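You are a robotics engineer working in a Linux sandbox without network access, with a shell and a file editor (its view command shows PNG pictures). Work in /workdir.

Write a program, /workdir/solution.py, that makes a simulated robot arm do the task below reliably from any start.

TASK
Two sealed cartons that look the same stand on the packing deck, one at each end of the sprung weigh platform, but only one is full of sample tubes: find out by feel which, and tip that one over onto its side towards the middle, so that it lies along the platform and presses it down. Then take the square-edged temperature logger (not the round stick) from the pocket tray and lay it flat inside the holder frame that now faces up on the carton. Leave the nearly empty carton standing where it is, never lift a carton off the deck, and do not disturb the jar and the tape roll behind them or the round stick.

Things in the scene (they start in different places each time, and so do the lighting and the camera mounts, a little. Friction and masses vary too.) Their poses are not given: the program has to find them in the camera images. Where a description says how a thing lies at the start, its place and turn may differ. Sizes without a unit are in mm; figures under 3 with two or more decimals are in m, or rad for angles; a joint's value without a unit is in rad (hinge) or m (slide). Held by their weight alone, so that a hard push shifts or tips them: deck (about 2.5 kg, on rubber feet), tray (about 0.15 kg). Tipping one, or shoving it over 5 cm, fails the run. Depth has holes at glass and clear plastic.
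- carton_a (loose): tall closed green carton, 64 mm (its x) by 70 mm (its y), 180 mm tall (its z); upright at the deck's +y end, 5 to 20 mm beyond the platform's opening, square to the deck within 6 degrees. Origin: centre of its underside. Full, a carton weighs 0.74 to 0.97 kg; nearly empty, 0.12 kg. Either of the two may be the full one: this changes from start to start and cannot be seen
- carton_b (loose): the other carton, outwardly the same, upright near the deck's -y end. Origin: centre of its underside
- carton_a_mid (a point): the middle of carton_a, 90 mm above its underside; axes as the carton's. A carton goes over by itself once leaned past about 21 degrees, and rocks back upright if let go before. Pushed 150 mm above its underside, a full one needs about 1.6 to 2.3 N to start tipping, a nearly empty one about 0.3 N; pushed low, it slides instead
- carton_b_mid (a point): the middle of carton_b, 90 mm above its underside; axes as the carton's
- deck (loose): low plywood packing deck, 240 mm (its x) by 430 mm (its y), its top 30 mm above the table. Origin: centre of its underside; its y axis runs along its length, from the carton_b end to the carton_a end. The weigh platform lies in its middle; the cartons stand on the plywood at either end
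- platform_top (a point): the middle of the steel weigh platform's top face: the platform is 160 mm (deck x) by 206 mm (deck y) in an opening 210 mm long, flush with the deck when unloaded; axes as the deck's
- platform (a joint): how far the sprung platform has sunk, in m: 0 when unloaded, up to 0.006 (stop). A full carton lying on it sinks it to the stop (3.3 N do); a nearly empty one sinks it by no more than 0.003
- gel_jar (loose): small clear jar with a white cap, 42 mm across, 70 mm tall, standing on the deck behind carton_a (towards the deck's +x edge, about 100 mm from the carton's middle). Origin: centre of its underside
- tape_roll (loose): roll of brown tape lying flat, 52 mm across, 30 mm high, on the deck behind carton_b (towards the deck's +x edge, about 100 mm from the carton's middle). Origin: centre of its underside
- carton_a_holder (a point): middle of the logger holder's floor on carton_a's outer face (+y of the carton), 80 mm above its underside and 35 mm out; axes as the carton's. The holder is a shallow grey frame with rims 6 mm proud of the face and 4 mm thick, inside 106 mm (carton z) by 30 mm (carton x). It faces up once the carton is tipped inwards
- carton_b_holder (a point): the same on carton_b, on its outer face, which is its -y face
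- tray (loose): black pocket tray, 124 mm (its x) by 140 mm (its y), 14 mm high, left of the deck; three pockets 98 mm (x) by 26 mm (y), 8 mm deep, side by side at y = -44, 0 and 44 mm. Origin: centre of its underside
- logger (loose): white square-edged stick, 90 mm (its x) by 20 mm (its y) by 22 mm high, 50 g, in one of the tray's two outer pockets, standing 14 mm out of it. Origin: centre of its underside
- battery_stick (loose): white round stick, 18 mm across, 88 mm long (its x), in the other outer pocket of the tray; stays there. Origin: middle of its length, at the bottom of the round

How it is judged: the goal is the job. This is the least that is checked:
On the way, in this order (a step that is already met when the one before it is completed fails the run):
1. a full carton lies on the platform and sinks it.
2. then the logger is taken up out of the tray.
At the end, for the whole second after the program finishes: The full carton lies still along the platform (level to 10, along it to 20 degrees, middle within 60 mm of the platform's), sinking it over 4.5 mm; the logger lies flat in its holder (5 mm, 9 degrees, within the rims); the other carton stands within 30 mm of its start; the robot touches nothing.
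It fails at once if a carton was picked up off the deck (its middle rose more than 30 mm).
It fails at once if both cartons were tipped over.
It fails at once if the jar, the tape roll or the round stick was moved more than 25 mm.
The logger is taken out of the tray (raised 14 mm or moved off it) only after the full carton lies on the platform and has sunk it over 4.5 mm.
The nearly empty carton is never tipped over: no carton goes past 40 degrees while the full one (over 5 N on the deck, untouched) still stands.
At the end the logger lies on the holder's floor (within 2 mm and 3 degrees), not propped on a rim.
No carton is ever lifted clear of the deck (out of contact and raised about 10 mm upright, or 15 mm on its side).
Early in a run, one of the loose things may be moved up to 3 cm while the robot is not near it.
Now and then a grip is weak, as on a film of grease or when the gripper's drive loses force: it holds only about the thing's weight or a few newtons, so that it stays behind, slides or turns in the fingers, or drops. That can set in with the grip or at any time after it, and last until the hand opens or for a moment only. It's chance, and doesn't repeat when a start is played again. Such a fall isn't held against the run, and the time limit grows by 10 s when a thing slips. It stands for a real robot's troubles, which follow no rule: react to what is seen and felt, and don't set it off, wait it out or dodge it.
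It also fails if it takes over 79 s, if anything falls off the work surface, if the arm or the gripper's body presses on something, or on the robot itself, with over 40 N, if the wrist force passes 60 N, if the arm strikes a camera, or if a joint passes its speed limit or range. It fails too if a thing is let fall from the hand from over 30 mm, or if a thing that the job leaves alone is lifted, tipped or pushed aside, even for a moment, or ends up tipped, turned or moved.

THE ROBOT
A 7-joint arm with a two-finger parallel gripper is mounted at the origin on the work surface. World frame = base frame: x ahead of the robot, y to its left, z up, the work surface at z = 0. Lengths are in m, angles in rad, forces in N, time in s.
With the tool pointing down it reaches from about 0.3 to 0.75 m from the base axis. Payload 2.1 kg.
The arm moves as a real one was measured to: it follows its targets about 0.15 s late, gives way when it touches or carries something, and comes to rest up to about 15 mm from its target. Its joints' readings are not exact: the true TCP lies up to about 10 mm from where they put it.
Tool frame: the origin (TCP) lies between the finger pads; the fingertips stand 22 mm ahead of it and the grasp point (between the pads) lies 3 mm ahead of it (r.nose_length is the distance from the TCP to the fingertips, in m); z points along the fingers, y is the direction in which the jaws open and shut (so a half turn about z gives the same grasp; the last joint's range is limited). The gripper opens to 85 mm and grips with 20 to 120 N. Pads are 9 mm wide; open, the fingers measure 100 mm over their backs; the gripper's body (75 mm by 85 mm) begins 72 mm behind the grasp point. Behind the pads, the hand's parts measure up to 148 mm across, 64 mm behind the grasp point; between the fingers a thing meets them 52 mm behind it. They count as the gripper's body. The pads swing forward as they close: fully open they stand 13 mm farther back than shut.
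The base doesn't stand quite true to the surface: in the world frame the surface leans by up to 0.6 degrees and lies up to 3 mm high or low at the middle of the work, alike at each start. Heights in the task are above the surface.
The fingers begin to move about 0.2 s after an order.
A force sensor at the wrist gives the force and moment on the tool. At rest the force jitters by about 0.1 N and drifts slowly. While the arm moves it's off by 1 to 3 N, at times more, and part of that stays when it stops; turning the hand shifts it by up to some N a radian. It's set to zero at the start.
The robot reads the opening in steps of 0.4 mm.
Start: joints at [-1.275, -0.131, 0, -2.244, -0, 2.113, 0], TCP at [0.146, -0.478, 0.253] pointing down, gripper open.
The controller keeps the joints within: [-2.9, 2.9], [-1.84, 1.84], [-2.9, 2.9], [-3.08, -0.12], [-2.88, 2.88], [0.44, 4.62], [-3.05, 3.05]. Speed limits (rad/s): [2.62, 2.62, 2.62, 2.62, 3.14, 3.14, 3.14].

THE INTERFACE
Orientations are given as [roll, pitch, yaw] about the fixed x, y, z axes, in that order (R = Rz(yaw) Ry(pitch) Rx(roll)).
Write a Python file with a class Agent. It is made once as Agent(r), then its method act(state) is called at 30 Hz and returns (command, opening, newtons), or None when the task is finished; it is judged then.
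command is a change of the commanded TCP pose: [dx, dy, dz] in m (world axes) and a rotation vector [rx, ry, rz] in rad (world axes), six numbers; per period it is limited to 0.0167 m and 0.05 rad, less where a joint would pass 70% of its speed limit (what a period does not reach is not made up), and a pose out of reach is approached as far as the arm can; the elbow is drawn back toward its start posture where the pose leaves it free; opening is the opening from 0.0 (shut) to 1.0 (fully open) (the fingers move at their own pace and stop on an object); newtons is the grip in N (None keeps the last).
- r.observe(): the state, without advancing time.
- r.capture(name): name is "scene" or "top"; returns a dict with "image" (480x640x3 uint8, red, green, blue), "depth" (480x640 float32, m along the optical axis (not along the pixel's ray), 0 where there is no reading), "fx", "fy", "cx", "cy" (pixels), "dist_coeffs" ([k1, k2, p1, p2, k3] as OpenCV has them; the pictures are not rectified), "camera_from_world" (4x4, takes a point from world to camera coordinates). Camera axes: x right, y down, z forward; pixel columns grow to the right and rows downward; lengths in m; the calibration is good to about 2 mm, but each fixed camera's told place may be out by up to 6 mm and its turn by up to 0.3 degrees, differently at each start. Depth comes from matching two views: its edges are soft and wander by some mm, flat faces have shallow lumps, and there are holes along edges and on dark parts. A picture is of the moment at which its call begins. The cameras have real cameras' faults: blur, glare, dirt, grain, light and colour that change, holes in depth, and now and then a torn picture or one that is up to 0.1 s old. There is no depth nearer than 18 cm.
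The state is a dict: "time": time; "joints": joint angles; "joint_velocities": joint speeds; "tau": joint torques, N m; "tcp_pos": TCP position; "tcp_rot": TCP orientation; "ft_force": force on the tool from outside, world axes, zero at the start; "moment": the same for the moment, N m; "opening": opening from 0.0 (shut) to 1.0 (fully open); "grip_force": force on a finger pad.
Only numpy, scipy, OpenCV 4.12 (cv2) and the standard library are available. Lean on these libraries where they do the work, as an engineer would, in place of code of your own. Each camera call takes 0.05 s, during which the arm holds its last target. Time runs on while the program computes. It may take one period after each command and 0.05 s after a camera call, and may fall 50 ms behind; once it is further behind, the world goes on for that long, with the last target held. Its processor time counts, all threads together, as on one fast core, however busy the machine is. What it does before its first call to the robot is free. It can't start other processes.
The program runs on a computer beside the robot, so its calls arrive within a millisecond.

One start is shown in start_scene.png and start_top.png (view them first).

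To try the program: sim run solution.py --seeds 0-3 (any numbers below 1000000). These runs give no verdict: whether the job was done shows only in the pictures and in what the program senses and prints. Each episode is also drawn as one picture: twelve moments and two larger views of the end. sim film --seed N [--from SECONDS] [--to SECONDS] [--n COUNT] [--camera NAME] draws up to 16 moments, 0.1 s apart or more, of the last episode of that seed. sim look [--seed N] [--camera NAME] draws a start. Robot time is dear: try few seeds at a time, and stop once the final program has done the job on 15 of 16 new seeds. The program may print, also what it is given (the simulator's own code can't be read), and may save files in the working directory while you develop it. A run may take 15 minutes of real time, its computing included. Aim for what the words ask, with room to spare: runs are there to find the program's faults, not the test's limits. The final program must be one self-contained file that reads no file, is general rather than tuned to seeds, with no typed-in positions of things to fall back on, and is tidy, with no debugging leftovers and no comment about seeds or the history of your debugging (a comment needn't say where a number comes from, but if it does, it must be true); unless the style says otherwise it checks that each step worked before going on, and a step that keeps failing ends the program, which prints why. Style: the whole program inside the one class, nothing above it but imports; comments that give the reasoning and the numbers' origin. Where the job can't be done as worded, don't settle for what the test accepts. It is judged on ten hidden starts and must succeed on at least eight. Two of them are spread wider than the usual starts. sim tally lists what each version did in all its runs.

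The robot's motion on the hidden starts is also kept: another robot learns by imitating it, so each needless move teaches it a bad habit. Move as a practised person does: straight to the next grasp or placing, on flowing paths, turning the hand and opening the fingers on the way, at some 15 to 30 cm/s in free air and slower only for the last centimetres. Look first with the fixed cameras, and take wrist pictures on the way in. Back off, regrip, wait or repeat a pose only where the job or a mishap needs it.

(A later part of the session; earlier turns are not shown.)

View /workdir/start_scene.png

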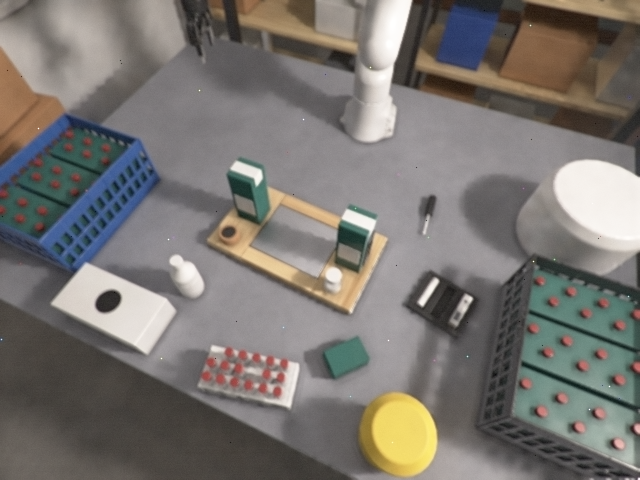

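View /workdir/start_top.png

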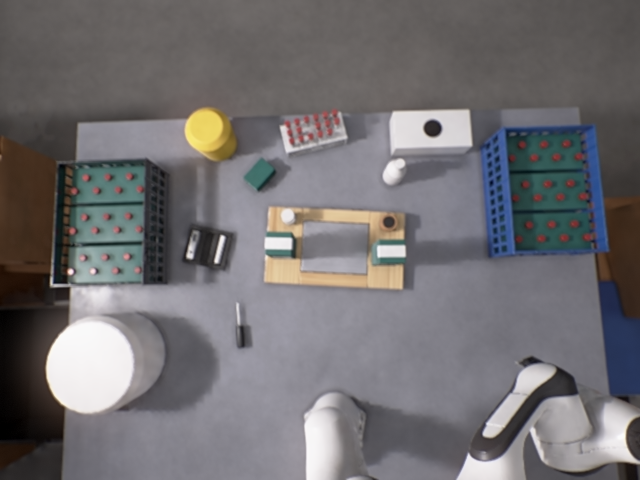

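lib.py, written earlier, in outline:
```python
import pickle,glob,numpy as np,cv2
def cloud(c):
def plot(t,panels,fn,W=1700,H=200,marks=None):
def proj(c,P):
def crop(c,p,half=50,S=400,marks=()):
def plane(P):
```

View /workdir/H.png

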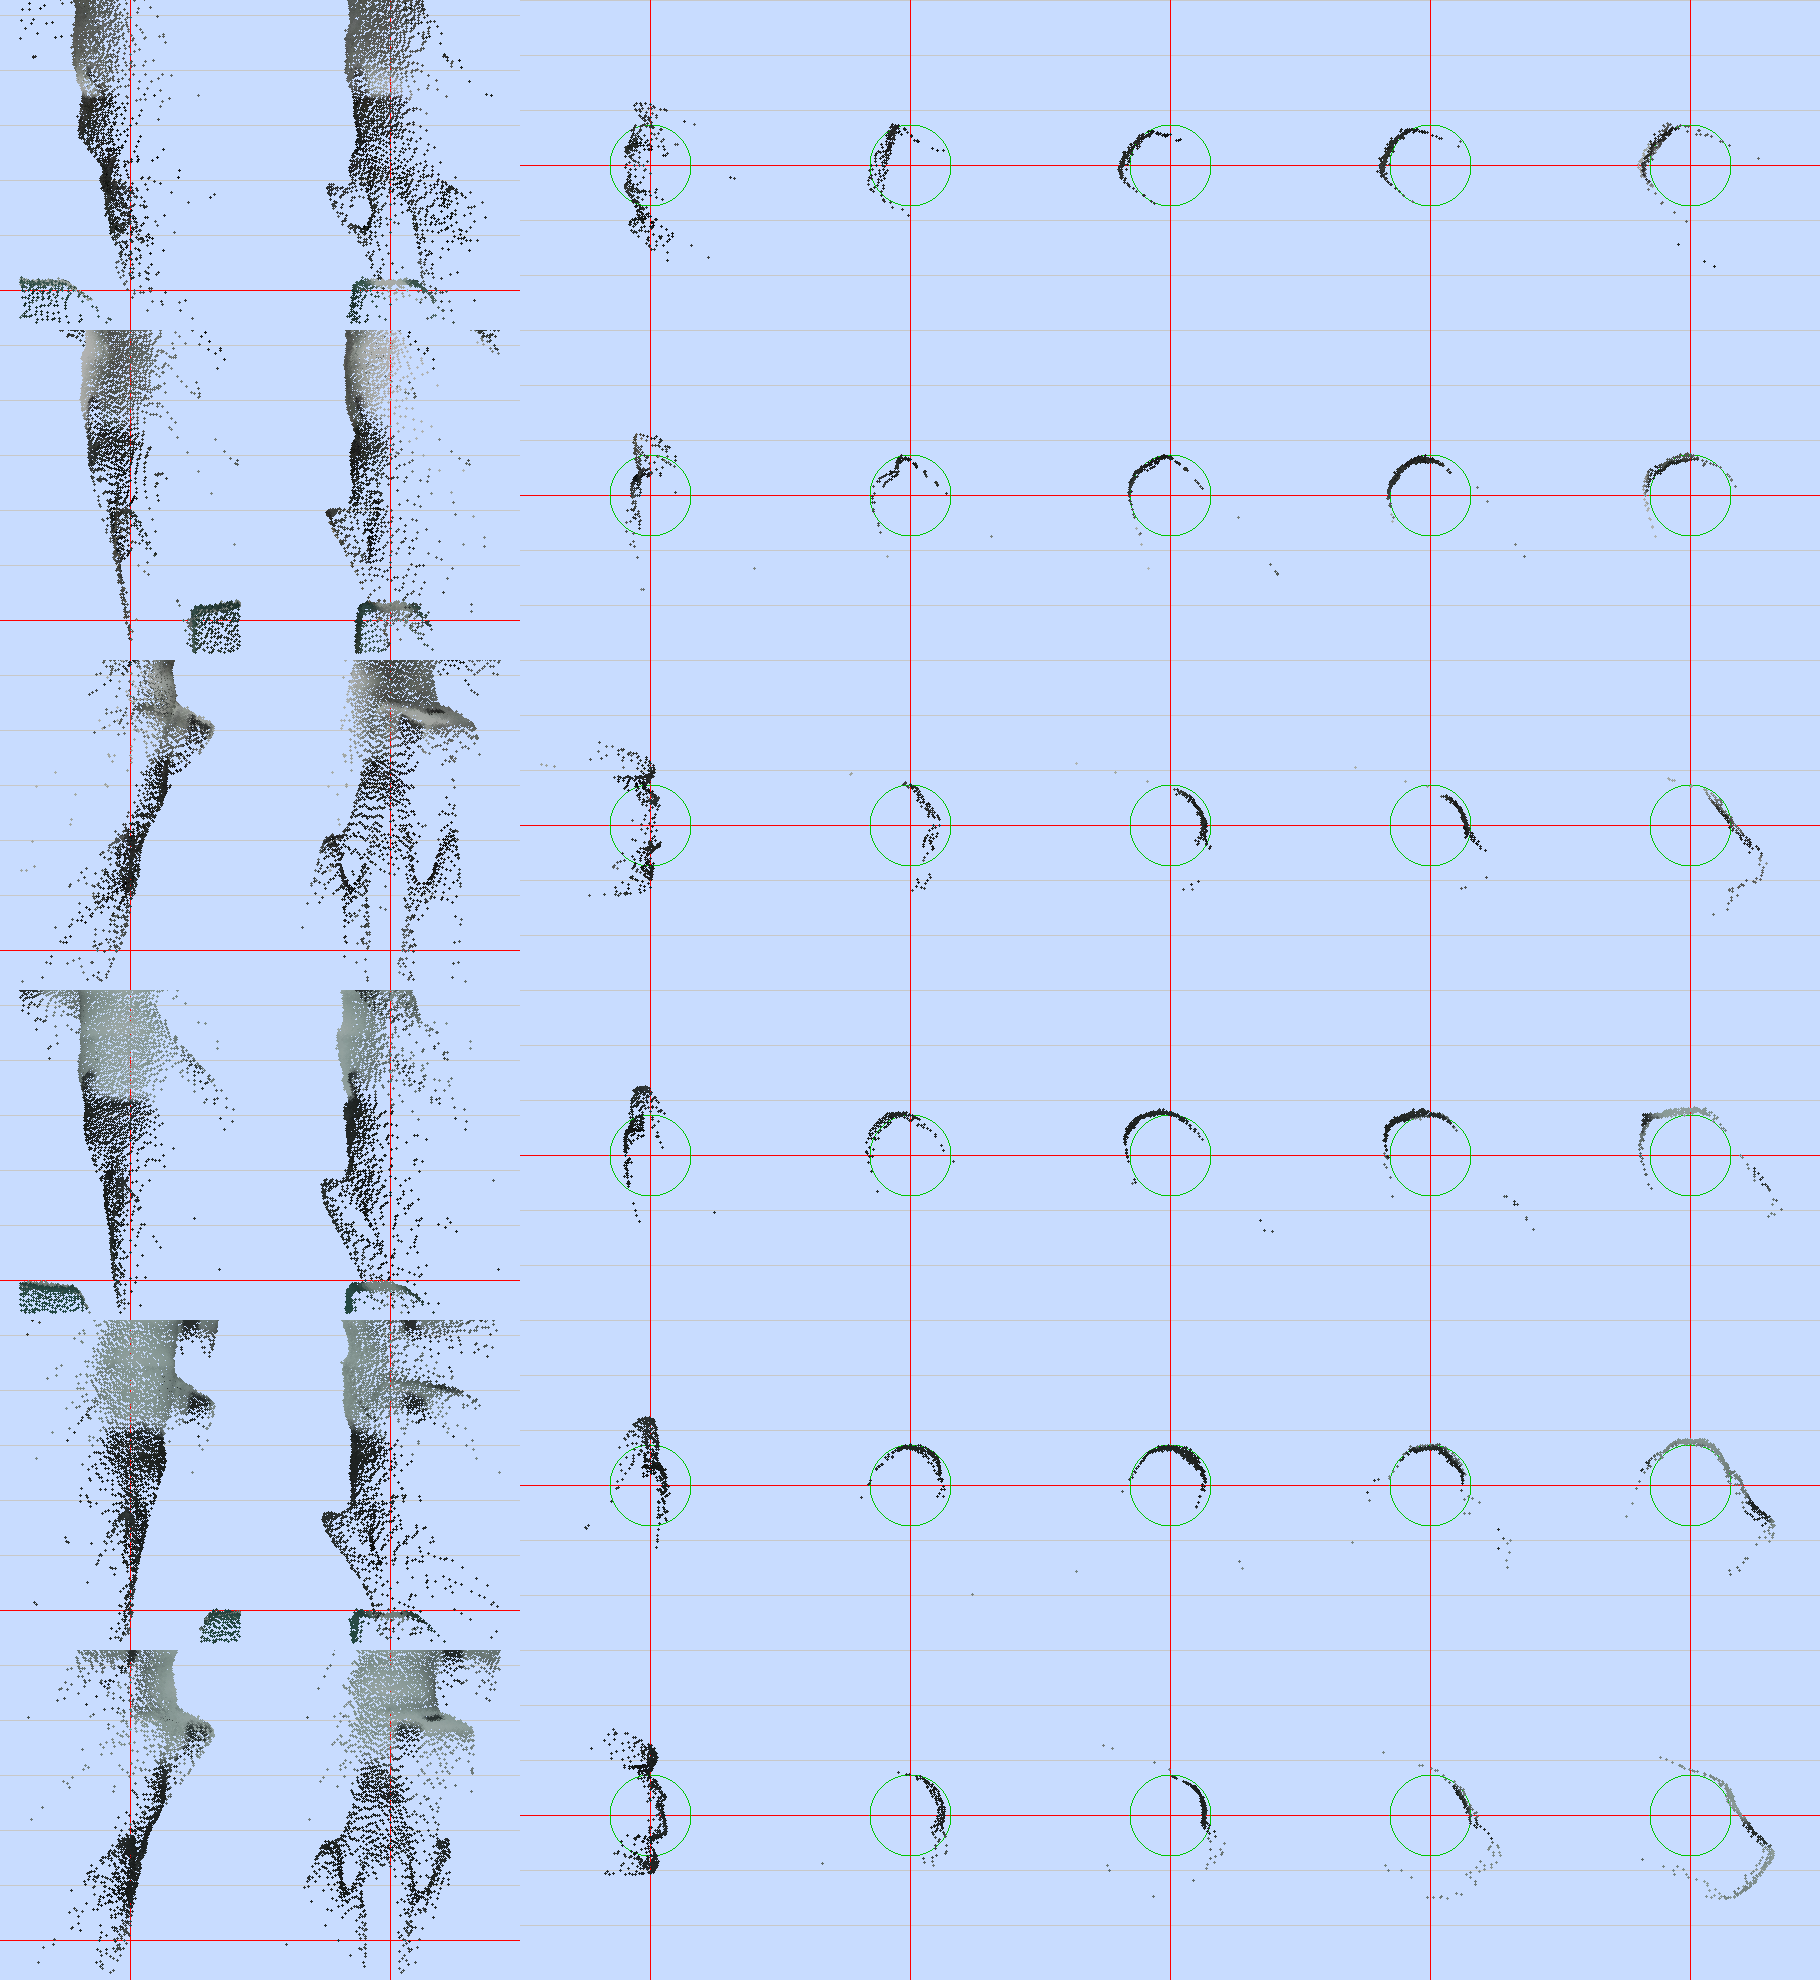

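```bash
cd /workdir; cat > solution.py <<'E'
from collections import deque
from types import SimpleNamespace

import cv2
import numpy as np
from scipy.interpolate import interp1d
from scipy.optimize import least_squares
from scipy.spatial.transform import Rotation


class Agent:
    """Feel which carton is full, tip it onto the platform, lay the logger in its holder."""

    class Failure(Exception):
        """A step that cannot be made to work."""

    DECK_TOP = 0.030
    CARTON_TOP = 0.210
    LYING_TOP = 0.097
    TRAY_TOP = 0.014
    LOGGER_TOP = 0.028
    FAST, NEAR, FEEL, TOUCH = 0.26, 0.13, 0.05, 0.035
    TURN = 1.1
    LAG = 0.15
    BLEND = np.linspace(0.0, 0.6, 19)
    PUSH_LEAN, GRIP_LEAN = np.radians(15), np.radians(25)
    CLEAR = 0.255
    UP = np.array([0.0, 0.0, 1.0])

    def __init__(self, r):
        cv2.setNumThreads(1)
        self.r = r
        self.cameras = {}
        self.offset = np.zeros(3)
        self.height_known = False
        self.opening = 1.0
        self.bias = np.zeros(6)
        self.trail = deque(maxlen=40)
        self.job = self.work()

    # ------------------------------------------------------------------ control

    def act(self, state):
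        self.state = state
        self.rot = Rotation.from_euler("xyz", state["tcp_rot"])
        self.tip = state["tcp_pos"] + self.rot.apply(self.UP) * self.r.nose_length
        if not self.trail:
            self.sent_pos, self.sent_rot = np.array(state["tcp_pos"]), self.rot
            self.lead = np.r_[self.tip, np.pi, state["tcp_rot"][1:]]
            self.trail.append((state["time"] - 1 / 30, self.lead.copy()))
        self.dt = min(state["time"] - self.trail[-1][0], 0.1)
        try:
            next(self.job)
        except StopIteration:
            return None
        except self.Failure as why:
            print("Stopped:", why)
            return None
        return self.servo(), self.opening, 40.0

    def servo(self):
        now = self.state["time"]
        self.trail.append((now, self.lead - np.r_[self.offset, 0, 0, 0]))
        times, poses = map(np.array, zip(*self.trail))
        past = interp1d(times, poses, axis=0, bounds_error=False, fill_value=(poses[0], poses[-1]))
        weights = np.hanning(len(self.BLEND))
        aim, due = (np.average(past(t - self.BLEND), 0, weights) for t in (now, now - self.LAG))
        turn_error = Rotation.from_euler("xyz", due[3:]) * self.rot.inv()
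        error = np.r_[due[:3] - self.tip, turn_error.as_rotvec()]
        limit = np.repeat([0.02, 0.06], 3)
        self.bias = np.clip(self.bias + 4.0 * self.dt * error, -limit, limit)
        trim = self.bias + 0.4 * np.clip(error, -limit / 2, limit / 2)
        rot = Rotation.from_rotvec(trim[3:]) * Rotation.from_euler("xyz", aim[3:])
        pos = aim[:3] + trim[:3] - rot.apply(self.UP) * self.r.nose_length
        step, turn = pos - self.sent_pos, (rot * self.sent_rot.inv()).as_rotvec()
        step *= min(1.0, 0.015 / (np.linalg.norm(step) + 1e-9))
        turn *= min(1.0, 0.045 / (np.linalg.norm(turn) + 1e-9))
        self.sent_pos = self.sent_pos + step
        self.sent_rot = Rotation.from_rotvec(turn) * self.sent_rot
        self.aim, self.error = aim, error
        return np.r_[step, turn]

    @property
    def here(self):
        return self.tip + self.offset

    def go(self, points, speed, pitch=None, yaw=None):
        points = np.vstack([self.lead[:3], points])
        along = np.r_[0, np.cumsum(np.linalg.norm(np.diff(points, axis=0), axis=1) + 1e-9)]
        start = self.lead[3:].copy()
        end = np.array([np.pi, start[1] if pitch is None else pitch, start[2] if yaw is None else yaw])
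        duration = max(along[-1] / speed, np.linalg.norm(end - start) / self.TURN)
        path = interp1d(along / along[-1], points, axis=0)
        share = 0.0
        while share < 1.0:
            share = min(1.0, share + self.dt / duration)
            self.lead = np.r_[path(share), start + share * (end - start)]
            yield

    def wait(self, seconds):
        end = self.state["time"] + seconds
        while self.state["time"] < end:
            yield

    def creep(self, goal, speed):
        yield from self.go(goal, speed)
        yield from self.wait(self.BLEND[-1] + self.LAG)

    def halt(self, direction):
        """Drop what is still under way along one direction."""
        for _, pose in self.trail:
            pose[:3] += direction * (direction @ (self.tip - pose[:3]))
        self.lead[:3] += direction * (direction @ (self.here - self.lead[:3]))

    def lower(self, z, window):
        """Go down slowly to height z; stop and return True on touching something."""
        forces = deque(maxlen=12)
        for _ in self.creep(np.r_[self.lead[:2], z], self.TOUCH):
            forces.append(self.state["ft_force"][2])
            rise = forces[-1] - np.median(forces)
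            if rise > (2.5 if self.here[2] < window else 5.0):
                self.halt(self.UP)
                return True
            yield
        return False

    # ------------------------------------------------------------------ cameras

    @staticmethod
    def heading(yaw):
        return np.array([np.cos(yaw), np.sin(yaw), 0.0])

    @staticmethod
    def nearest_yaw(yaw, wanted):
        return wanted + (yaw - wanted + np.pi / 2) % np.pi - np.pi / 2

    def look(self, name):
        shot = self.r.capture(name)
        depth = np.where(shot["depth"] > 0, shot["depth"], np.float32("nan"))
        if name not in self.cameras:
            self.cameras[name] = self.level_camera(shot, depth)
        cam = self.cameras[name]
        points = cv2.transform(cam.rays * depth[..., None], cam.pose[:3])
        return SimpleNamespace(cam=cam, image=shot["image"], points=points)

    def level_camera(self, shot, depth):
        matrix = np.array([[shot["fx"], 0, shot["cx"]], [0, shot["fy"], shot["cy"]], [0, 0, 1]])
        lens = np.array(shot["dist_coeffs"], float)
        rays = cv2.initInverseRectificationMap(matrix, lens, None, np.eye(3), depth.shape[::-1], cv2.CV_32FC2)[0]
        rays = np.dstack([rays, np.ones_like(depth)])
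        pose = np.linalg.inv(shot["camera_from_world"])
        p = cv2.transform(rays[::4, ::4] * depth[::4, ::4, None], pose[:3]).reshape(-1, 3)
        reach = np.hypot(p[:, 0], p[:, 1])
        p = p[(p[:, 0] > 0.2) & (reach < 0.75) & (abs(p[:, 1]) < 0.45) & (abs(p[:, 2]) < 0.04)]
        middle = np.r_[p[:, :2].mean(0), 0.0]
        terms = np.c_[p[:, :2] - middle[:2], np.ones(len(p))]
        above = p[:, 2] - np.median(p[:, 2])
        for tolerance in (0.012, 0.008, 0.006):
            table = abs(above) < tolerance
            plane = np.linalg.lstsq(terms[table], p[table, 2], rcond=None)[0]
            above = p[:, 2] - terms @ plane
        level = np.eye(4)
        level[:3, :3] = Rotation.from_rotvec([-plane[1], plane[0], 0]).as_matrix()
        level[:3, 3] = middle - level[:3, :3] @ (middle + plane[2] * self.UP)
        return SimpleNamespace(matrix=matrix, lens=lens, rays=rays, pose=level @ pose)

    def patch(self, view, centre, yaw, size, pixel=0.001):
        """Whiteness and height, resampled on a level plane through centre; columns run along yaw."""
        u, v = self.heading(yaw) * pixel, self.heading(yaw + np.pi / 2) * pixel
        corner = centre - u * (size[0] - 1) / 2 - v * (size[1] - 1) / 2
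        plane = np.linalg.inv(view.cam.pose)[:3] @ np.vstack([np.c_[u, v, corner], [0, 0, 1]])
        maps = cv2.initUndistortRectifyMap(view.cam.matrix, view.cam.lens, np.linalg.inv(plane),
                                           np.eye(3), size, cv2.CV_32FC1)
        red, green, blue = cv2.split(cv2.remap(view.image, *maps, cv2.INTER_LINEAR))
        white = np.minimum(np.minimum(red, green), blue).astype(np.float32)
        return white, cv2.remap(view.points, *maps, cv2.INTER_NEAREST)[..., 2]

    @staticmethod
    def grid(size):
        return np.meshgrid(*(np.arange(n) - (n - 1) / 2 for n in size))

    def fit(self, view, centre, yaw, template, reach, turn=True):
        """Match a 1 mm template within reach mm of a guess; return centre, yaw and correlation."""
        template = cv2.GaussianBlur(np.float32(template), (0, 0), 2.0)
        size = np.array(template.shape[::-1])
        white, _ = self.patch(view, centre, yaw, tuple(size + 2 * reach))
        _, match, _, corner = cv2.minMaxLoc(cv2.matchTemplate(white, template, cv2.TM_CCOEFF_NORMED))
        warp = np.float32([[1, 0, corner[0]], [0, 1, corner[1]]])
        if turn:
            try:
                match, warp = cv2.findTransformECC(template, white, warp, cv2.MOTION_EUCLIDEAN,
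                                                   (cv2.TERM_CRITERIA_COUNT | cv2.TERM_CRITERIA_EPS, 25, 1e-4))
            except cv2.error:
                match = 0.0
        du, dv = (warp @ np.r_[(size - 1) / 2, 1] - (size - 1) / 2 - reach) / 1000
        centre = centre + du * self.heading(yaw) + dv * self.heading(yaw + np.pi / 2)
        return SimpleNamespace(pos=centre, yaw=yaw + np.arctan2(warp[1, 0], warp[0, 0]), match=match)

    @staticmethod
    def slabs(view, z, tolerance, centre, radius):
        """Connected flat tops at height z, each as the rectangle round it."""
        p = view.points
        mask = (abs(p[..., 2] - z) < tolerance) & (abs(p[..., 0] - centre[0]) < radius) \
            & (abs(p[..., 1] - centre[1]) < radius)
        core = cv2.morphologyEx(cv2.medianBlur(np.uint8(mask), 3), cv2.MORPH_OPEN, np.ones((3, 3), np.uint8))
        count, labels, stats, _ = cv2.connectedComponentsWithStats(core)
        labels, p, found = labels[mask], p[mask], []
        for label in range(1, count):
            if stats[label, cv2.CC_STAT_AREA] > 120:
                q = p[labels == label]
                _, (a, b), angle = cv2.minAreaRect(q[:, :2].copy())
                yaw = np.radians(angle + (90 if b > a else 0))
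                axes = np.array([[np.cos(yaw), np.sin(yaw)], [-np.sin(yaw), np.cos(yaw)]])
                ends = np.percentile(q[:, :2] @ axes.T, [1, 99], axis=0)
                length, width = ends[1] - ends[0]
                found.append(SimpleNamespace(pos=np.r_[ends.mean(0) @ axes, np.median(q[:, 2])],
                                             yaw=yaw, length=length, width=width))
        return found

    def see(self, what, camera, find):
        """Look again if a picture is torn or otherwise useless."""
        for _ in range(4):
            found = find(self.look(camera))
            if found is not None:
                return found
        raise self.Failure(f"cannot see {what}")

    def find_deck(self, view):
        for slab in self.slabs(view, self.DECK_TOP, 0.011, (0.5, 0.0), 0.5):
            if abs(slab.length - 0.42) < 0.03 and abs(slab.width - 0.235) < 0.025:
                slab.yaw = self.nearest_yaw(slab.yaw, np.pi / 2)
                return slab
        return None

    def find_standing(self, view, near, radius):
        tops = [s.pos for s in self.slabs(view, self.CARTON_TOP, 0.012, near, radius + 0.06)
                if 0.04 < s.width and s.length < 0.09 and np.linalg.norm((s.pos - near)[:2]) < radius]
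        return min(tops, key=lambda p: np.linalg.norm(p - near), default=None)

    def find_holder(self, view, side):
        """The holder's floor; its yaw runs towards the deck's +y end."""
        x, y = self.grid((172, 56))
        x = -side * x
        template = 1.0 * ((x > 58) & (abs(y) < 16))
        template[(abs(x + 10) < 57) & (abs(y) < 19)] = 0.4
        template[(abs(x + 10) < 53) & (abs(y) < 15)] = 0.0
        for slab in self.slabs(view, self.LYING_TOP, 0.016, self.deck.pos, 0.25):
            if abs(slab.length - 0.175) < 0.025 and abs(slab.width - 0.06) < 0.02:
                face = self.fit(view, np.r_[slab.pos[:2], self.LYING_TOP + 0.002],
                                self.nearest_yaw(slab.yaw, self.deck.yaw), template, 12)
                if face.match > 0.6:
                    face.middle = np.r_[face.pos[:2], self.LYING_TOP]
                    face.pos = face.middle + side * 0.010 * self.heading(face.yaw)
                    return face
        return None

    def find_bars(self, view, centre, span, yaws):
        """White raised bars of the logger's size, best first."""
        pixel, n = 0.003, int(span / 0.003) + 44
        best, best_yaw = np.full((n, n), -np.inf, np.float32), np.zeros((n, n))
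        white, height = self.patch(view, centre, 0.0, (n, n), pixel)
        height = np.nan_to_num(height, nan=centre[2])
        relief = np.log(white + 10) + np.minimum(height, 0.14) / 0.012
        for yaw in yaws:
            spin = cv2.getRotationMatrix2D(((n - 1) / 2,) * 2, np.degrees(yaw), 1)
            turned = cv2.warpAffine(relief, spin, (n, n), borderMode=cv2.BORDER_REPLICATE)
            third, cap = cv2.blur(turned, (9, 5)), cv2.blur(turned, (3, 5))
            ridge = third - np.maximum(np.roll(third, 7, 0), np.roll(third, -7, 0))
            ridge = np.minimum.reduce([np.roll(ridge, k, 1) for k in (-10, 0, 10)])
            ends = np.minimum(np.roll(third, 10, 1) - np.roll(cap, 19, 1), np.roll(third, -10, 1) - np.roll(cap, -19, 1))
            score = cv2.warpAffine(np.minimum(ridge, 1.5 * ends), spin, (n, n), flags=cv2.INTER_LINEAR | cv2.WARP_INVERSE_MAP)
            best_yaw[score > best] = yaw
            best = np.maximum(best, score)
        best = best[22:-22, 22:-22]
        peaks = np.argwhere((best == cv2.dilate(best, np.ones((15, 15), np.uint8))) & (best > 0.5))
        bars = []
        for row, col in sorted(peaks, key=lambda k: -best[tuple(k)])[:4]:
            pos = centre + pixel * np.array([col + 22 - (n - 1) / 2, row + 22 - (n - 1) / 2, 0])
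            bars.append(SimpleNamespace(pos=pos, yaw=best_yaw[row + 22, col + 22], score=best[row, col]))
        return bars

    def fit_bar(self, view, top, yaw, reach=10):
        """Pose of a bar's top face; the sides that the camera sees are white too."""
        ray = top - view.cam.pose[:3, 3]
        shift = 14 * np.array([ray @ self.heading(yaw), ray @ self.heading(yaw + np.pi / 2)]) / ray[2]
        x, y = self.grid((116, 40))
        template = np.zeros_like(x)
        for share, shade in ((1.0, 0.6), (0.5, 0.6), (0.0, 1.0)):
            template[(abs(x - share * shift[0]) < 45) & (abs(y - share * shift[1]) < 10)] = shade
        bar = self.fit(view, top, yaw, template, reach)
        white, height = self.patch(view, bar.pos, bar.yaw, (76, 17))
        white = cv2.blur(white, (11, 3))
        bar.mark = np.max(1 - white[8] / (white[[2, 14]].mean(0) + 1))
        bar.height = np.nanmedian(height[4:-4])
        return bar

    def find_sticks(self, view):
        """The logger and the round stick, in that order."""
        centre = np.r_[(self.deck.pos + 0.42 * self.heading(self.deck.yaw))[:2], self.LOGGER_TOP]
        bars = [self.fit_bar(view, b.pos, b.yaw)
                for b in self.find_bars(view, centre, 0.6, np.radians(np.arange(0, 180, 10)))]
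        for i, a in enumerate(bars):
            for b in bars[:i]:
                if min(a.match, b.match) > 0.6 and abs(np.linalg.norm(a.pos - b.pos) - 0.088) < 0.014:
                    return sorted((a, b), key=lambda bar: -bar.mark - bar.height / 0.04)
        return None

    def find_hand(self, view):
        """How far the gripper's round base is seen from where the joints put it."""
        p = view.points.reshape(-1, 3)
        base = self.here - 0.167 * self.rot.apply(self.UP)
        p = p[abs(p[:, 2] - base[2]) < 0.05]
        p = self.rot.apply(p - base, inverse=True)
        p = p[(abs(p[:, 2]) < 0.018) & (np.hypot(p[:, 0], p[:, 1]) < 0.065), :2]
        if len(p) < 60:
            return None
        circle = least_squares(lambda c: np.linalg.norm(p - c, axis=1) - 0.0375, [0.0, 0.0],
                               loss="cauchy", f_scale=0.0015)
        if np.median(abs(circle.fun)) > 0.002:
            return None
        return self.rot.apply(np.r_[circle.x, 0.0])

    def find_held(self, view, top, yaw):
        """The held logger's middle, from the end that sticks out from under the leaning hand."""
        x, y = self.grid((36, 40))
        end = self.fit(view, top + 0.040 * self.heading(yaw), yaw, (x < 5) & (abs(y) < 10), 18, turn=False)
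        _, height = self.patch(view, end.pos - 0.004 * self.heading(yaw), yaw, (10, 10))
        end.height = np.nanmedian(height) if np.isfinite(height).any() else top[2]
        end.pos -= 0.040 * self.heading(yaw)
        return end

    # ------------------------------------------------------------------ the job

    def survey(self):
        decks = {name: self.see("the deck", name, self.find_deck) for name in ("scene", "top")}
        self.deck = decks["top"]
        middle = np.mean([deck.pos[:2] for deck in decks.values()], axis=0)
        for name, deck in decks.items():
            self.cameras[name].pose[:2, 3] += middle - deck.pos[:2]
        self.deck.pos[:2] = middle

        def find_all(view):
            ends = {side: self.deck.pos + side * 0.152 * self.heading(self.deck.yaw) for side in (-1, 1)}
            cartons = {side: self.find_standing(view, end, 0.09) for side, end in ends.items()}
            sticks = self.find_sticks(view)
            return None if sticks is None or any(c is None for c in cartons.values()) else (cartons, *sticks)

        self.cartons, self.logger, self.stick = self.see("both cartons and both sticks", "scene", find_all)

    def push(self, side, reach):
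        """Lean a carton inwards; carry on and tip it only if it feels full."""
        inward = -side * self.heading(self.deck.yaw)

        def spot(ahead, z=0.190):
            return np.r_[(self.cartons[side] + (ahead - 0.0395) * inward)[:2], z]

        self.opening = 0.3
        route = [spot(-0.075, 0.195)]
        if (self.here - spot(-0.02)) @ inward > 0:
            route = [np.r_[self.lead[:2], self.CLEAR], spot(-0.045, self.CLEAR), spot(-0.06, 0.195)]
        yield from self.go(route, self.FAST, -side * self.PUSH_LEAN, self.deck.yaw - np.pi)
        seen = self.find_standing(self.look("scene"), self.cartons[side], 0.045)
        if seen is not None and np.linalg.norm((seen - self.cartons[side])[:2]) > 0.006:
            self.lead[:2] += (seen - self.cartons[side])[:2]
            self.cartons[side] = seen
        yield from self.go(spot(-0.040), self.NEAR)

        axis = np.cross(inward, self.UP) * -1
        free, loads, touched = deque(maxlen=8), [], None
        for _ in self.creep(spot(reach), self.FEEL):
            ahead = (self.here - spot(0)) @ inward
            moment = self.state["moment"] @ axis
            load = moment - np.median(free) if len(free) > 3 else 0.0
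            if load > 0.05 and ahead > -0.025:
                touched = ahead if not loads else touched
                loads.append(load)
            else:
                free.append(moment)
                loads = []
            if len(loads) >= 5:
                break
            yield
        full = len(loads) >= 5 and np.median(loads) > 0.22
        print(f"carton {'ba'[side > 0]}: {np.median(loads or [0]):.2f} N m, {'full' if full else 'light'}", touched)
        if full:
            yield from self.go([spot(touched + 0.035, 0.201), spot(touched + 0.085, 0.207)], 0.10)
        else:
            self.halt(inward)
            yield from self.go(spot(ahead - 0.03), 0.10)
        return full

    def take(self, route):
        logger = self.logger
        yaw = self.nearest_yaw(logger.yaw, 0.0)
        self.opening = 0.52
        yield from self.go([*route, logger.pos + 0.11 * self.UP], self.FAST, -self.GRIP_LEAN, yaw)
        yield from self.go(logger.pos + 0.03 * self.UP, self.NEAR)
        view = self.look("scene")
        seen = self.find_hand(view)
        print("hand", seen)
        if seen is not None:
            self.offset[:2] += seen[:2]
        logger = self.fit_bar(view, logger.pos, logger.yaw, 36)
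        print(logger)
        self.lead[:2] = logger.pos[:2]
        yield from self.go(logger.pos + 0.006 * self.UP, 0.08)
        if not (yield from self.lower(self.TRAY_TOP - 0.022, self.TRAY_TOP + 0.024)):
            raise self.Failure("no tray")
        print("touch", self.here)
        self.offset[2] = self.TRAY_TOP + 0.002 - self.tip[2]
        self.lead[2] = self.TRAY_TOP + 0.002 + 0.003
        self.opening = 0.0
        self.holder = self.see("the lying carton", "top", lambda view: self.find_holder(view, self.side))
        print(self.holder)
        self.look("scene")
        yield from self.wait(1.0)
        self.look("scene")
        print("opening", self.state["opening"] * 85)

    def lay(self):
        holder = self.holder
        yaw = self.nearest_yaw(holder.yaw, -np.pi / 2)
        seat = holder.pos + 0.011 * self.UP
        along = self.heading(self.deck.yaw)
        if self.side < 0:
            carton = self.cartons[1]
            route = [np.r_[(carton + k * along)[:2], self.CLEAR + 0.01] for k in (0.11, -0.09)]
        else:
            route = [np.r_[(self.deck.pos + 0.22 * along)[:2], 0.16]]
        yield from self.go(self.lead[:3] + 0.05 * self.UP, self.NEAR)
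        yield from self.go([*route, seat + 0.05 * self.UP], self.FAST, yaw=yaw)
        yield from self.go(seat + 0.022 * self.UP, 0.08)
        for k in range(3):
            yield from self.wait(0.3)
            held = self.find_held(self.look("top"), self.here + 0.011 * self.UP, yaw)
            self.look("scene")
            print("held", held, held.pos - self.here)
        self.offset[:2] += (held.pos - self.here)[:2]
        yield from self.wait(0.3)
        touched = yield from self.lower(seat[2] - 0.012, seat[2] + 0.016)
        print("down", touched, self.here - seat)
        held = self.find_held(self.look("top"), self.here + 0.011 * self.UP, yaw)
        print("held", held, held.pos - seat)
        self.opening = 0.5
        yield from self.wait(0.6)
        yield from self.go(self.lead[:3] - 0.12 * self.rot.apply(self.UP), 0.2)
        yield from self.wait(0.7)
        print(self.find_held(self.look("top"), seat + 0.011 * self.UP, yaw).pos - seat)
        self.look("scene")

    def work(self):
        self.survey()
        for self.side, reach in ((-1, 0.028), (1, 0.028), (-1, 0.04), (1, 0.04)):
            if (yield from self.push(self.side, reach)):
                break
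        else:
            raise self.Failure("neither carton feels full")
        route = [self.lead[:3] + 0.03 * self.UP]
        if self.side < 0:
            along = self.heading(self.deck.yaw)
            route = [np.r_[(self.cartons[1] + k * along)[:2], self.CLEAR] for k in (-0.09, 0.08)]
        yield from self.take(route)
        yield from self.lay()
E
cat > off.py <<'E'
from lib import *
import time,solution
class Fake:
    nose_length=.022
    def __init__(s,caps): s.c={n:[c for m,c in caps if m==n] for n in('top','scene')};s.i={'top':0,'scene':0}
    def capture(s,n): s.i[n]+=1;return s.c[n][(s.i[n]-1)%len(s.c[n])]
if __name__=='__main__':
  for f in sorted(glob.glob('data/c*')):
    d=pickle.load(open(f,'rb'));A=solution.Agent(Fake(d['caps']));t=time.process_time();A.survey();print(f,'%.2f'%(time.process_time()-t),A.r.i,A.deck.pos,np.degrees(A.deck.yaw).round(1),A.cartons)
    for cam in('scene','top'):
      for k in range(2):
        v=A.look(cam);s=A.find_sticks(v);D=A.find_deck(v)
        print('  ',cam,[ '%s y%.1f m%.2f mark%.2f h%.4f'%(b.pos[:2],np.degrees(b.yaw),b.match,b.mark,b.height) for b in s or []],D and (D.pos[:2],round(np.degrees(D.yaw),1),round(D.length,3),round(D.width,3)),[ (lambda q:q if q is None else ((q-c)[:2]*1000).round(1))(A.find_standing(v,c,.045)) for c in A.cartons.values()])
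E
python3 off.py | sed 's/np.float..//g;s/array//g'
```

```text
data/c00_870.pkl 0.20 {'top': 1, 'scene': 2} [ 0.4309 -0.1481  0.0299] 75.6 {-1: ([ 0.373 , -0.2925,  0.2082]), 1: ([0.4517, 0.0024, 0.2091])}
   scene ['[0.419  0.2452] y13.9 m0.93 mark0.30 h0.0260', '[0.4038 0.3303] y13.5 m0.93 mark-0.20 h0.0213'] (([ 0.4273, -0.1476]), (75.7), (0.423), (0.237)) [([ 1.6, -1.8]), ([1.3, 0.6])]
   scene ['[0.4191 0.2452] y13.9 m0.93 mark0.30 h0.0274', '[0.4039 0.3303] y13.5 m0.93 mark-0.20 h0.0206'] (([ 0.4284, -0.1457]), (75.4), (0.419), (0.235)) [([-2. , -1.9]), ([0.7, 2.2])]
   top ['[0.4238 0.2487] y14.0 m0.96 mark0.25 h0.0258', '[0.405 0.333] y13.4 m0.93 mark-0.19 h0.0204'] (([ 0.4313, -0.1472]), (75.4), (0.421), (0.237)) [([5.5, 3.8]), ([5.4, 2.4])]
   top ['[0.4238 0.2487] y14.0 m0.96 mark0.24 h0.0269', '[0.4051 0.333 ] y13.4 m0.93 mark-0.21 h0.0202'] (([ 0.4312, -0.1462]), (75.3), (0.419), (0.236)) [([5.3, 6.3]), ([5.6, 3.7])]
data/c01_869.pkl 0.23 {'top': 1, 'scene': 3} [ 0.4443 -0.0837  0.0297] 73.0 {-1: ([ 0.3889, -0.2291,  0.2078]), 1: ([0.4792, 0.0624, 0.2092])}
   scene ['[0.42   0.2939] y6.3 m0.95 mark0.26 h0.0295', '[0.412  0.3798] y5.6 m0.91 mark-0.13 h0.0209'] (([ 0.4438, -0.0847]), (72.8), (0.411), (0.234)) [([-1.7, -0.4]), ([ 0. , -0.7])]
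   scene ['[0.4193 0.2937] y6.2 m0.92 mark0.24 h0.0291', '[0.4117 0.3793] y5.5 m0.90 mark-0.12 h0.0205'] (([ 0.4443, -0.0837]), (72.3), (0.411), (0.235)) [([0.2, 1.4]), ([ 1.6, -0.6])]
   top [] (([ 0.4426, -0.0876]), (73.1), (0.417), (0.234)) [([ 1.5, 10. ]), ([-1.1,  4.8])]
   top [] (([ 0.4433, -0.0867]), (72.4), (0.418), (0.236)) [([0.1, 7.8]), ([0.2, 7.1])]
data/c02_874.pkl 0.18 {'top': 1, 'scene': 2} [ 0.5138 -0.1578  0.0292] 92.5 {-1: ([ 0.5131, -0.3208,  0.2092]), 1: ([ 0.4865, -0.0087,  0.2087])}
   scene ['[0.508  0.2325] y173.5 m0.92 mark0.22 h0.0286', '[0.5207 0.3206] y173.1 m0.94 mark-0.14 h0.0224'] (([ 0.5143, -0.1567]), (92.9), (0.421), (0.238)) [([0. , 1.2]), ([0.1, 2.8])]
   scene ['[0.508  0.2325] y173.4 m0.92 mark0.22 h0.0278', '[0.5206 0.3206] y173.1 m0.94 mark-0.13 h0.0216'] (([ 0.5146, -0.1571]), (93.1), (0.424), (0.238)) [([-1.1,  1. ]), ([-1.9,  1.8])]
   top ['[0.5107 0.2341] y173.4 m0.97 mark0.15 h0.0242', '[0.5204 0.3202] y-6.8 m0.93 mark-0.16 h0.0171'] (([ 0.5129, -0.1572]), (92.7), (0.419), (0.233)) [([-1. ,  5.6]), ([-0.8, -0.3])]
   top ['[0.5107 0.2341] y173.4 m0.97 mark0.15 h0.0273', '[0.5202 0.3204] y173.2 m0.91 mark-0.16 h0.0186'] (([ 0.5145, -0.1557]), (93.2), (0.419), (0.234)) [([-0.9,  5.8]), ([ 1. , -0.5])]
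data/c03_873.pkl 0.18 {'top': 1, 'scene': 2} [0.4466 0.0615 0.0292] 106.0 {-1: ([ 0.4779, -0.0916,  0.2093]), 1: ([0.3892, 0.2005, 0.2088])}
   scene ['[0.4164 0.3739] y-0.2 m0.95 mark0.27 h0.0269', '[0.4222 0.4615] y-0.4 m0.92 mark-0.23 h0.0215'] (([0.4463, 0.0621]), (105.3), (0.413), (0.238)) [([-0.9, -1.4]), ([ 0.8, -0.4])]
   scene ['[0.4164 0.374 ] y-0.2 m0.95 mark0.27 h0.0274', '[0.4219 0.4615] y-0.4 m0.92 mark-0.23 h0.0231'] (([0.4466, 0.0621]), (105.6), (0.414), (0.238)) [([-1.5, -1.2]), ([1.9, 0.9])]
   top ['[0.4167 0.3777] y-0.7 m0.95 mark0.18 h0.0270', '[0.4195 0.4644] y-0.8 m0.92 mark-0.24 h0.0173'] (([0.4469, 0.0607]), (105.3), (0.418), (0.235)) [([ 0.6, -1.5]), ([4.2, 4.3])]
   top ['[0.4167 0.3778] y-0.7 m0.96 mark0.17 h0.0252', '[0.4195 0.4644] y-0.8 m0.93 mark-0.14 h0.0183'] (([0.4473, 0.0611]), (105.3), (0.419), (0.236)) [([ 0.4, -1.4]), ([3.5, 4.4])]
data/c04_2722.pkl 0.19 {'top': 1, 'scene': 2} [ 0.5142 -0.0751  0.029 ] 75.6 {-1: ([ 0.468 , -0.2298,  0.2089]), 1: ([0.5394, 0.0657, 0.2092])}
   scene ['[0.4743 0.2973] y6.3 m0.93 mark0.27 h0.0281', '[0.4654 0.3819] y5.3 m0.90 mark-0.18 h0.0231'] (([ 0.5133, -0.0765]), (76.0), (0.415), (0.236)) [([-0.3, -0.3]), ([0.1, 0.7])]
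   scene ['[0.4745 0.2974] y6.3 m0.94 mark0.26 h0.0273', '[0.4655 0.3819] y5.3 m0.91 mark-0.17 h0.0216'] (([ 0.5128, -0.0764]), (76.6), (0.415), (0.239)) [([0.7, 0.2]), ([-0.4, -0.3])]
   top ['[0.4812 0.3046] y6.0 m0.96 mark0.18 h0.0262', '[0.4703 0.3884] y4.9 m0.92 mark-0.20 h0.0196'] (([ 0.5155, -0.0749]), (75.7), (0.412), (0.234)) [([-0.6,  9.4]), ([-0.8,  6.9])]
   top ['[0.4813 0.3046] y6.0 m0.97 mark0.17 h0.0266', '[0.4704 0.3884] y4.9 m0.92 mark-0.20 h0.0199'] (([ 0.5147, -0.0754]), (75.4), (0.416), (0.235)) [([-0.8, 10.1]), ([0.3, 8.8])]
data/c05_2728.pkl 0.19 {'top': 1, 'scene': 2} [ 0.5419 -0.1851  0.0306] 100.5 {-1: ([ 0.5606, -0.3325,  0.2078]), 1: ([ 0.491 , -0.0459,  0.2085])}
   scene ['[0.5096 0.3257] y1.7 m0.90 mark0.18 h0.0270', '[0.5177 0.2393] y0.9 m0.94 mark-0.11 h0.0210'] (([ 0.5425, -0.1853]), (101.2), (0.415), (0.237)) [([1.8, 1.6]), ([1.6, 0.3])]
   scene ['[0.5096 0.3257] y1.7 m0.90 mark0.17 h0.0260', '[0.5177 0.2392] y0.8 m0.93 mark-0.10 h0.0220'] (([ 0.5421, -0.1854]), (101.7), (0.418), (0.238)) [([ 0.7, -0.4]), ([1.6, 1.1])]
   top ['[0.5121 0.3345] y1.3 m0.96 mark0.20 h0.0279', '[0.5177 0.2457] y0.3 m0.94 mark-0.19 h0.0173'] (([ 0.5421, -0.1836]), (102.2), (0.424), (0.234)) [([ 1.6, -1.3]), ([1.4, 3.1])]
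   top ['[0.5121 0.3345] y1.3 m0.96 mark0.17 h0.0263', '[0.5177 0.2456] y0.3 m0.95 mark-0.16 h0.0168'] (([ 0.5426, -0.185 ]), (100.9), (0.423), (0.234)) [([ 1.2, -0.3]), ([0.1, 5.9])]
data/c06_2725.pkl 0.19 {'top': 1, 'scene': 2} [ 0.4651 -0.1285  0.0297] 90.0 {-1: ([ 0.4507, -0.2821,  0.2077]), 1: ([0.4539, 0.0229, 0.208 ])}
   scene ['[0.4031 0.2874] y171.8 m0.93 mark0.24 h0.0278', '[0.4222 0.3738] y171.1 m0.95 mark-0.23 h0.0223'] (([ 0.4648, -0.1276]), (90.4), (0.412), (0.236)) [([0.9, 1.4]), ([-1.1, -0.2])]
   scene ['[0.4032 0.2874] y171.8 m0.93 mark0.23 h0.0282', '[0.4222 0.3737] y171.2 m0.95 mark-0.21 h0.0212'] (([ 0.4654, -0.1268]), (89.7), (0.41), (0.235)) [([ 0.4, -0.8]), ([-1.2, -0.5])]
   top [] (([ 0.4657, -0.1296]), (90.5), (0.413), (0.237)) [([ 3.6, -2.1]), ([ 2.3, -1.5])]
   top [] (([ 0.4662, -0.129 ]), (89.4), (0.41), (0.235)) [([3.5, 0.6]), ([ 3.1, -2.5])]
data/c07_2731.pkl 0.22 {'top': 1, 'scene': 2} [0.5574 0.063  0.0298] 81.2 {-1: ([ 0.5234, -0.0928,  0.2075]), 1: ([0.5665, 0.2118, 0.2075])}
   scene ['[0.5627 0.353 ] y4.0 m0.93 mark0.28 h0.0284', '[0.5568 0.4361] y3.4 m0.90 mark-0.23 h0.0217'] (([0.557 , 0.0613]), (80.1), (0.405), (0.236)) [([ 0.3, -1.3]), ([-0.2,  0.9])]
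   scene [] (([0.5567, 0.0607]), (80.2), (0.407), (0.235)) [([ 1.2, -1.9]), ([-0.6, -0.2])]
   top ['[0.565  0.3635] y4.2 m0.97 mark0.17 h0.0238', '[0.5554 0.4468] y3.0 m0.94 mark-0.20 h0.0188'] (([0.5571, 0.063 ]), (80.7), (0.414), (0.233)) [([1.2, 7.5]), ([0.4, 9.3])]
   top ['[0.5649 0.3635] y4.2 m0.97 mark0.17 h0.0264', '[0.5554 0.4468] y3.0 m0.94 mark-0.19 h0.0192'] (([0.5574, 0.0637]), (80.4), (0.414), (0.234)) [([1.6, 6.8]), ([-0.2,  8.7])]
```

```bash
cd /workdir; cat > off2.py <<'E'
from off import *
for f in sorted(glob.glob('data/c*')):
    d=pickle.load(open(f,'rb'));A=solution.Agent(Fake(d['caps']));A.survey()
    centre = np.r_[(A.deck.pos + 0.42 * A.heading(A.deck.yaw))[:2], .028]
    for cam in('scene','scene','top'):
        v=A.look(cam);t=time.process_time();B=A.find_bars(v,centre,.6,np.radians(np.arange(0,180,10)));t=time.process_time()-t
        print(cam,'%.3f'%t,['%s %.2f m%.2f'%(b.pos[:2].round(2),b.score,A.fit_bar(v,b.pos,b.yaw).match) for b in B])
E
python3 off2.py
```

```text
scene 0.023 ['[0.42 0.25] 1.72 m0.93', '[0.4  0.33] 1.69 m0.93', '[0.74 0.56] 1.00 m0.00', '[0.24 0.19] 0.76 m0.00']
scene 0.024 ['[0.42 0.25] 1.93 m0.93', '[0.83 0.07] 1.51 m0.23', '[0.4  0.33] 1.49 m0.93', '[0.74 0.56] 1.07 m0.00']
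top 0.022 ['[0.42 0.25] 1.83 m0.96', '[0.41 0.33] 1.47 m0.93', '[0.24 0.56] 1.32 m0.29', '[0.24 0.18] 0.71 m0.00']
scene 0.024 ['[0.33 0.61] 3.19 m0.00', '[0.42 0.3 ] 1.91 m0.95', '[0.41 0.38] 1.44 m0.91', '[0.83 0.1 ] 1.35 m0.83']
scene 0.023 ['[0.33 0.61] 3.39 m0.00', '[0.42 0.3 ] 1.85 m0.92', '[0.41 0.38] 1.45 m0.90', '[0.83 0.1 ] 1.33 m0.83']
top 0.022 ['[0.31 0.6 ] 2.73 m0.37', '[0.27 0.56] 2.02 m0.00', '[0.42 0.3 ] 1.32 m0.95', '[0.59 0.06] 1.31 m0.00']
scene 0.022 ['[0.51 0.23] 1.96 m0.92', '[0.29 0.56] 1.62 m0.48', '[0.23 0.55] 1.62 m0.00', '[0.52 0.32] 1.61 m0.94']
scene 0.021 ['[0.69 0.56] 2.60 m0.00', '[0.51 0.23] 1.85 m0.92', '[0.23 0.55] 1.79 m0.00', '[0.52 0.32] 1.53 m0.94']
top 0.024 ['[0.24 0.55] 3.16 m0.00', '[0.51 0.24] 1.57 m0.97', '[0.75 0.56] 1.44 m0.00', '[0.52 0.32] 1.25 m0.93']
scene 0.021 ['[0.42 0.37] 1.94 m0.95', '[0.32 0.76] 1.82 m0.28', '[0.32 0.63] 1.72 m0.00', '[0.42 0.46] 1.66 m0.92']
scene 0.022 ['[0.32 0.63] 2.51 m0.00', '[0.32 0.75] 2.20 m0.22', '[0.42 0.37] 1.88 m0.95', '[0.42 0.46] 1.62 m0.92']
top 0.023 ['[0.41 0.38] 1.86 m0.95', '[0.42 0.46] 1.49 m0.92', '[0.5  0.26] 1.15 m0.00', '[0.57 0.6 ] 0.97 m0.00']
scene 0.031 ['[0.48 0.3 ] 1.91 m0.93', '[0.46 0.38] 1.37 m0.90', '[0.6  0.04] 1.27 m0.52', '[0.83 0.08] 1.14 m0.87']
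scene 0.032 ['[0.47 0.3 ] 1.91 m0.94', '[0.76 0.55] 1.38 m0.00', '[0.47 0.38] 1.23 m0.91', '[0.6  0.04] 1.22 m0.50']
top 0.031 ['[0.48 0.3 ] 1.69 m0.96', '[0.88 0.1 ] 1.59 m0.86', '[0.65 0.07] 1.08 m0.45', '[0.47 0.39] 1.07 m0.92']
scene 0.031 ['[0.52 0.33] 1.87 m0.90', '[0.52 0.24] 1.20 m0.94', '[ 0.56 -0.05] 1.16 m0.38', '[0.29 0.24] 1.12 m0.00']
scene 0.032 ['[0.51 0.33] 1.74 m0.90', '[0.52 0.24] 1.28 m0.93', '[0.29 0.24] 1.22 m0.00', '[ 0.57 -0.05] 1.17 m0.40']
top 0.031 ['[0.51 0.33] 2.09 m0.96', '[0.52 0.24] 1.38 m0.94', '[0.28 0.25] 0.83 m0.00', '[ 0.5  -0.06] 0.52 m0.67']
scene 0.025 ['[0.4  0.29] 1.98 m0.93', '[0.42 0.37] 1.72 m0.95', '[0.23 0.56] 1.57 m0.00', '[0.26 0.59] 1.52 m0.74']
scene 0.021 ['[0.72 0.57] 2.16 m0.00', '[0.4  0.29] 2.02 m0.93', '[0.26 0.59] 1.95 m0.72', '[0.42 0.37] 1.58 m0.95']
top 0.021 ['[0.74 0.57] 3.13 m0.00', '[0.27 0.59] 2.61 m0.00', '[0.21 0.57] 1.76 m0.00', '[0.4  0.29] 1.53 m0.96']
scene 0.021 ['[0.56 0.35] 2.11 m0.93', '[0.32 0.65] 1.94 m0.00', '[0.32 0.72] 1.53 m0.71', '[0.56 0.43] 1.51 m0.90']
scene 0.020 ['[0.32 0.66] 2.16 m0.00', '[0.57 0.35] 2.12 m0.93', '[0.33 0.71] 1.99 m0.71', '[0.32 0.62] 1.59 m0.00']
top 0.027 ['[0.56 0.36] 1.96 m0.97', '[0.56 0.44] 1.68 m0.94', '[0.68 0.22] 1.10 m0.37', '[0.32 0.69] 1.00 m0.00']
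```

```bash
cd /workdir; python3 - <<'E'
s=open('solution.py').read()
s=s.replace('def find_bars(self, view, centre, span, yaws):','def find_bars(self, view, centre, span, ceiling):')
s=s.replace('height = np.nan_to_num(height, nan=centre[2])','height = cv2.medianBlur(np.nan_to_num(height), 3)')
s=s.replace('np.minimum(height, 0.14) / 0.012','height / 0.012').replace('for yaw in yaws:','for yaw in np.radians(np.arange(0, 180, 10)):')
s=s.replace('        best = best[22:-22, 22:-22]\n','        best[cv2.dilate(height, np.ones((7, 7), np.uint8)) > ceiling] = 0\n        best = best[22:-22, 22:-22]\n').replace('[:4]:','[:6]:')
s=s.replace('0.6, np.radians(np.arange(0, 180, 10)))]','0.6, 0.045)]')
a=s.index('        decks = {name');b=s.index('    def push')
s=s[:a]+'''        def find_all(view):
            self.deck = self.find_deck(view)
            if self.deck is None:
                return None
            ends = {side: self.deck.pos + side * 0.152 * self.heading(self.deck.yaw) for side in (-1, 1)}
            cartons = {side: self.find_standing(view, end, 0.09) for side, end in ends.items()}
            sticks = self.find_sticks(view)
            return None if sticks is None or any(c is None for c in cartons.values()) else (cartons, *sticks)

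        def find_same_logger(view):
            bar = self.fit_bar(view, self.logger.pos, self.logger.yaw, 25)
            return bar if bar.match > 0.6 else None

        self.cartons, self.logger, self.stick = self.see("deck, cartons and sticks", "scene", find_all)
        half = (self.see("the logger", "top", find_same_logger).pos - self.logger.pos) / 2
        self.cameras["top"].pose[:3, 3] -= half
        self.cameras["scene"].pose[:3, 3] += half
        for pos in (self.deck.pos, self.logger.pos, self.stick.pos, *self.cartons.values()):
            pos += half

'''+s[b:]
open('solution.py','w').write(s)
E
python3 off2.py 2>&1 | tail -1; python3 off.py | grep -c '\[\] '; python3 off.py | grep ^data| cut -c1-80
cat > hook.py <<'E'

import pickle as _pk, os as _os, time as _tm
_Base=Agent
class Agent(_Base):
    def __init__(s,r):
        s._log=[];s._caps=[];s._r=r
        class P:
            nose_length=r.nose_length
            def capture(_,n):
                c=r.capture(n);s._caps.append(dict(name=n,shot=c,state=s.state,offset=s.offset.copy(),where=s._where()));return c
            def observe(_): return r.observe()
        _Base.__init__(s,P())
    def _where(s):
        import sys
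        f=sys._getframe(2);o=[]
        while f and f.f_code.co_name!='act': o.append(f.f_code.co_name);f=f.f_back
        return '<'.join(o)
    def act(s,st):
        c=_Base.act(s,st)
        g=s.job;o=[]
        while g is not None and g.gi_frame: o.append(g.gi_frame.f_code.co_name);g=g.gi_yieldfrom
        if c is None:
            for n in('top','scene'): s._caps.append(dict(name=n,shot=s._r.capture(n),state=st,offset=s.offset.copy(),where='final'))
            n='ex/r_%d_%d.pkl'%(_tm.time()%100000,_os.getpid())
            _pk.dump(dict(log=s._log,caps=s._caps,poses={k:v.pose for k,v in s.cameras.items()},attrs={k:getattr(s,k,None) for k in('deck','cartons','logger','stick','holder','side')}),open(n,'wb'));print(n)
        else: s._log.append(dict(st,tip=s.tip,offset=s.offset.copy(),bias=s.bias.copy(),lead=s.lead.copy(),error=getattr(s,'error',np.zeros(6)),tag='.'.join(o[1:])))
        return c
np.set_printoptions(precision=4,suppress=True,linewidth=200,legacy='1.25')
E
cat > dev.sh <<'E'
cat solution.py hook.py $2 > dev.py; sim run dev.py --seeds $1
E
sh dev.sh 0-1
```

```text
ValueError: operands could not be broadcast together with shapes (244,244) (18,) 
0
data/c00_870.pkl 0.18 {'top': 1, 'scene': 1} [ 0.4333 -0.1463  0.0298] 73.4 {-1:
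data/c01_869.pkl 0.20 {'top': 1, 'scene': 1} [ 0.4456 -0.0785  0.0294] 72.3 {-1:
data/c02_874.pkl 0.18 {'top': 1, 'scene': 1} [ 0.5152 -0.1572  0.0299] 92.8 {-1:
data/c03_873.pkl 0.17 {'top': 1, 'scene': 1} [0.4465 0.0634 0.0294] 105.5 {-1: a
data/c04_2722.pkl 0.17 {'top': 1, 'scene': 1} [ 0.5175 -0.0715  0.0304] 75.6 {-1
data/c05_2728.pkl 0.17 {'top': 1, 'scene': 1} [ 0.5432 -0.1807  0.0307] 101.8 {-
data/c06_2725.pkl 0.17 {'top': 1, 'scene': 1} [ 0.4676 -0.127   0.0299] 89.9 {-1
data/c07_2731.pkl 0.17 {'top': 1, 'scene': 1} [0.5585 0.0682 0.0294] 80.2 {-1: a
seed 0: ran (16.83 s, 0.07 s of it while the program computed)
  peaks (forces smoothed over 0.04 s; joint_speed as a share of its limit): {'wrist_N': 8.21, 'joint_speed': 0.57}
  printed:
    carton b: 0.40 N m, full -0.016861970896898806
    hand [-0.0041  0.0014 -0.002 ]
    namespace(pos=array([0.4206, 0.2993, 0.028 ]), yaw=0.1095446979875627, match=0.9389544870489771, mark=0.22524768, height=0.027700523)
    touch [0.4221 0.2973 0.0145]
    namespace(pos=array([ 0.4332, -0.1169,  0.097 ]), yaw=1.187305302365501, match=0.9594490218869154, middle=array([ 0.437 , -0.1076,  0.097 ]))
    opening 17.691744730679154
    held namespace(pos=array([ 0.4325, -0.1127,  0.1494]), yaw=-1.9542873512242922, match=0.8337171077728271, height=0.1305089) [-0.0028  0.0065  0.011 ]
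    held namespace(pos=array([ 0.4331, -0.1089,  0.1418]), yaw=-1.9542873512242922, match=0.8170769810676575, height=0.13349512) [-0.0015  0.0071  0.011 ]
    held namespace(pos=array([ 0.4319, -0.1097,  0.1381]), yaw=-1.9542873512242922, match=0.8084372878074646, height=0.12543426) [-0.0015  0.0071  0.011 ]
    down True [0.0004 0.0009 0.0035]
    held namespace(pos=array([ 0.4351, -0.1176,  0.1225]), yaw=-1.9542873512242922, match=0.8212968111038208, height=0.1183853) [ 0.0018 -0.0008  0.0145]
    [ 0.0028 -0.0011  0.011 ]
    ex/r_15063_8247.pkl
seed 1: ran (16.16 s, 0.09 s of it while the program computed)
  peaks (forces smoothed over 0.04 s; joint_speed as a share of its limit): {'wrist_N': 3.5, 'joint_speed': 0.37}
  printed:
    carton b: 0.14 N m, light -0.012683915597962916
    carton a: 0.14 N m, light -0.0245170495436512
    carton b: 0.13 N m, light -0.018070143814671345
    carton a: 0.13 N m, light -0.022083482950291347
    Stopped: neither carton feels full
    ex/r_15052_8248.pkl
seed 0 drawn, picture: /workdir/pics/film_12_0.png
seed 1 drawn, picture: /workdir/pics/film_12_1.png
2 run
```

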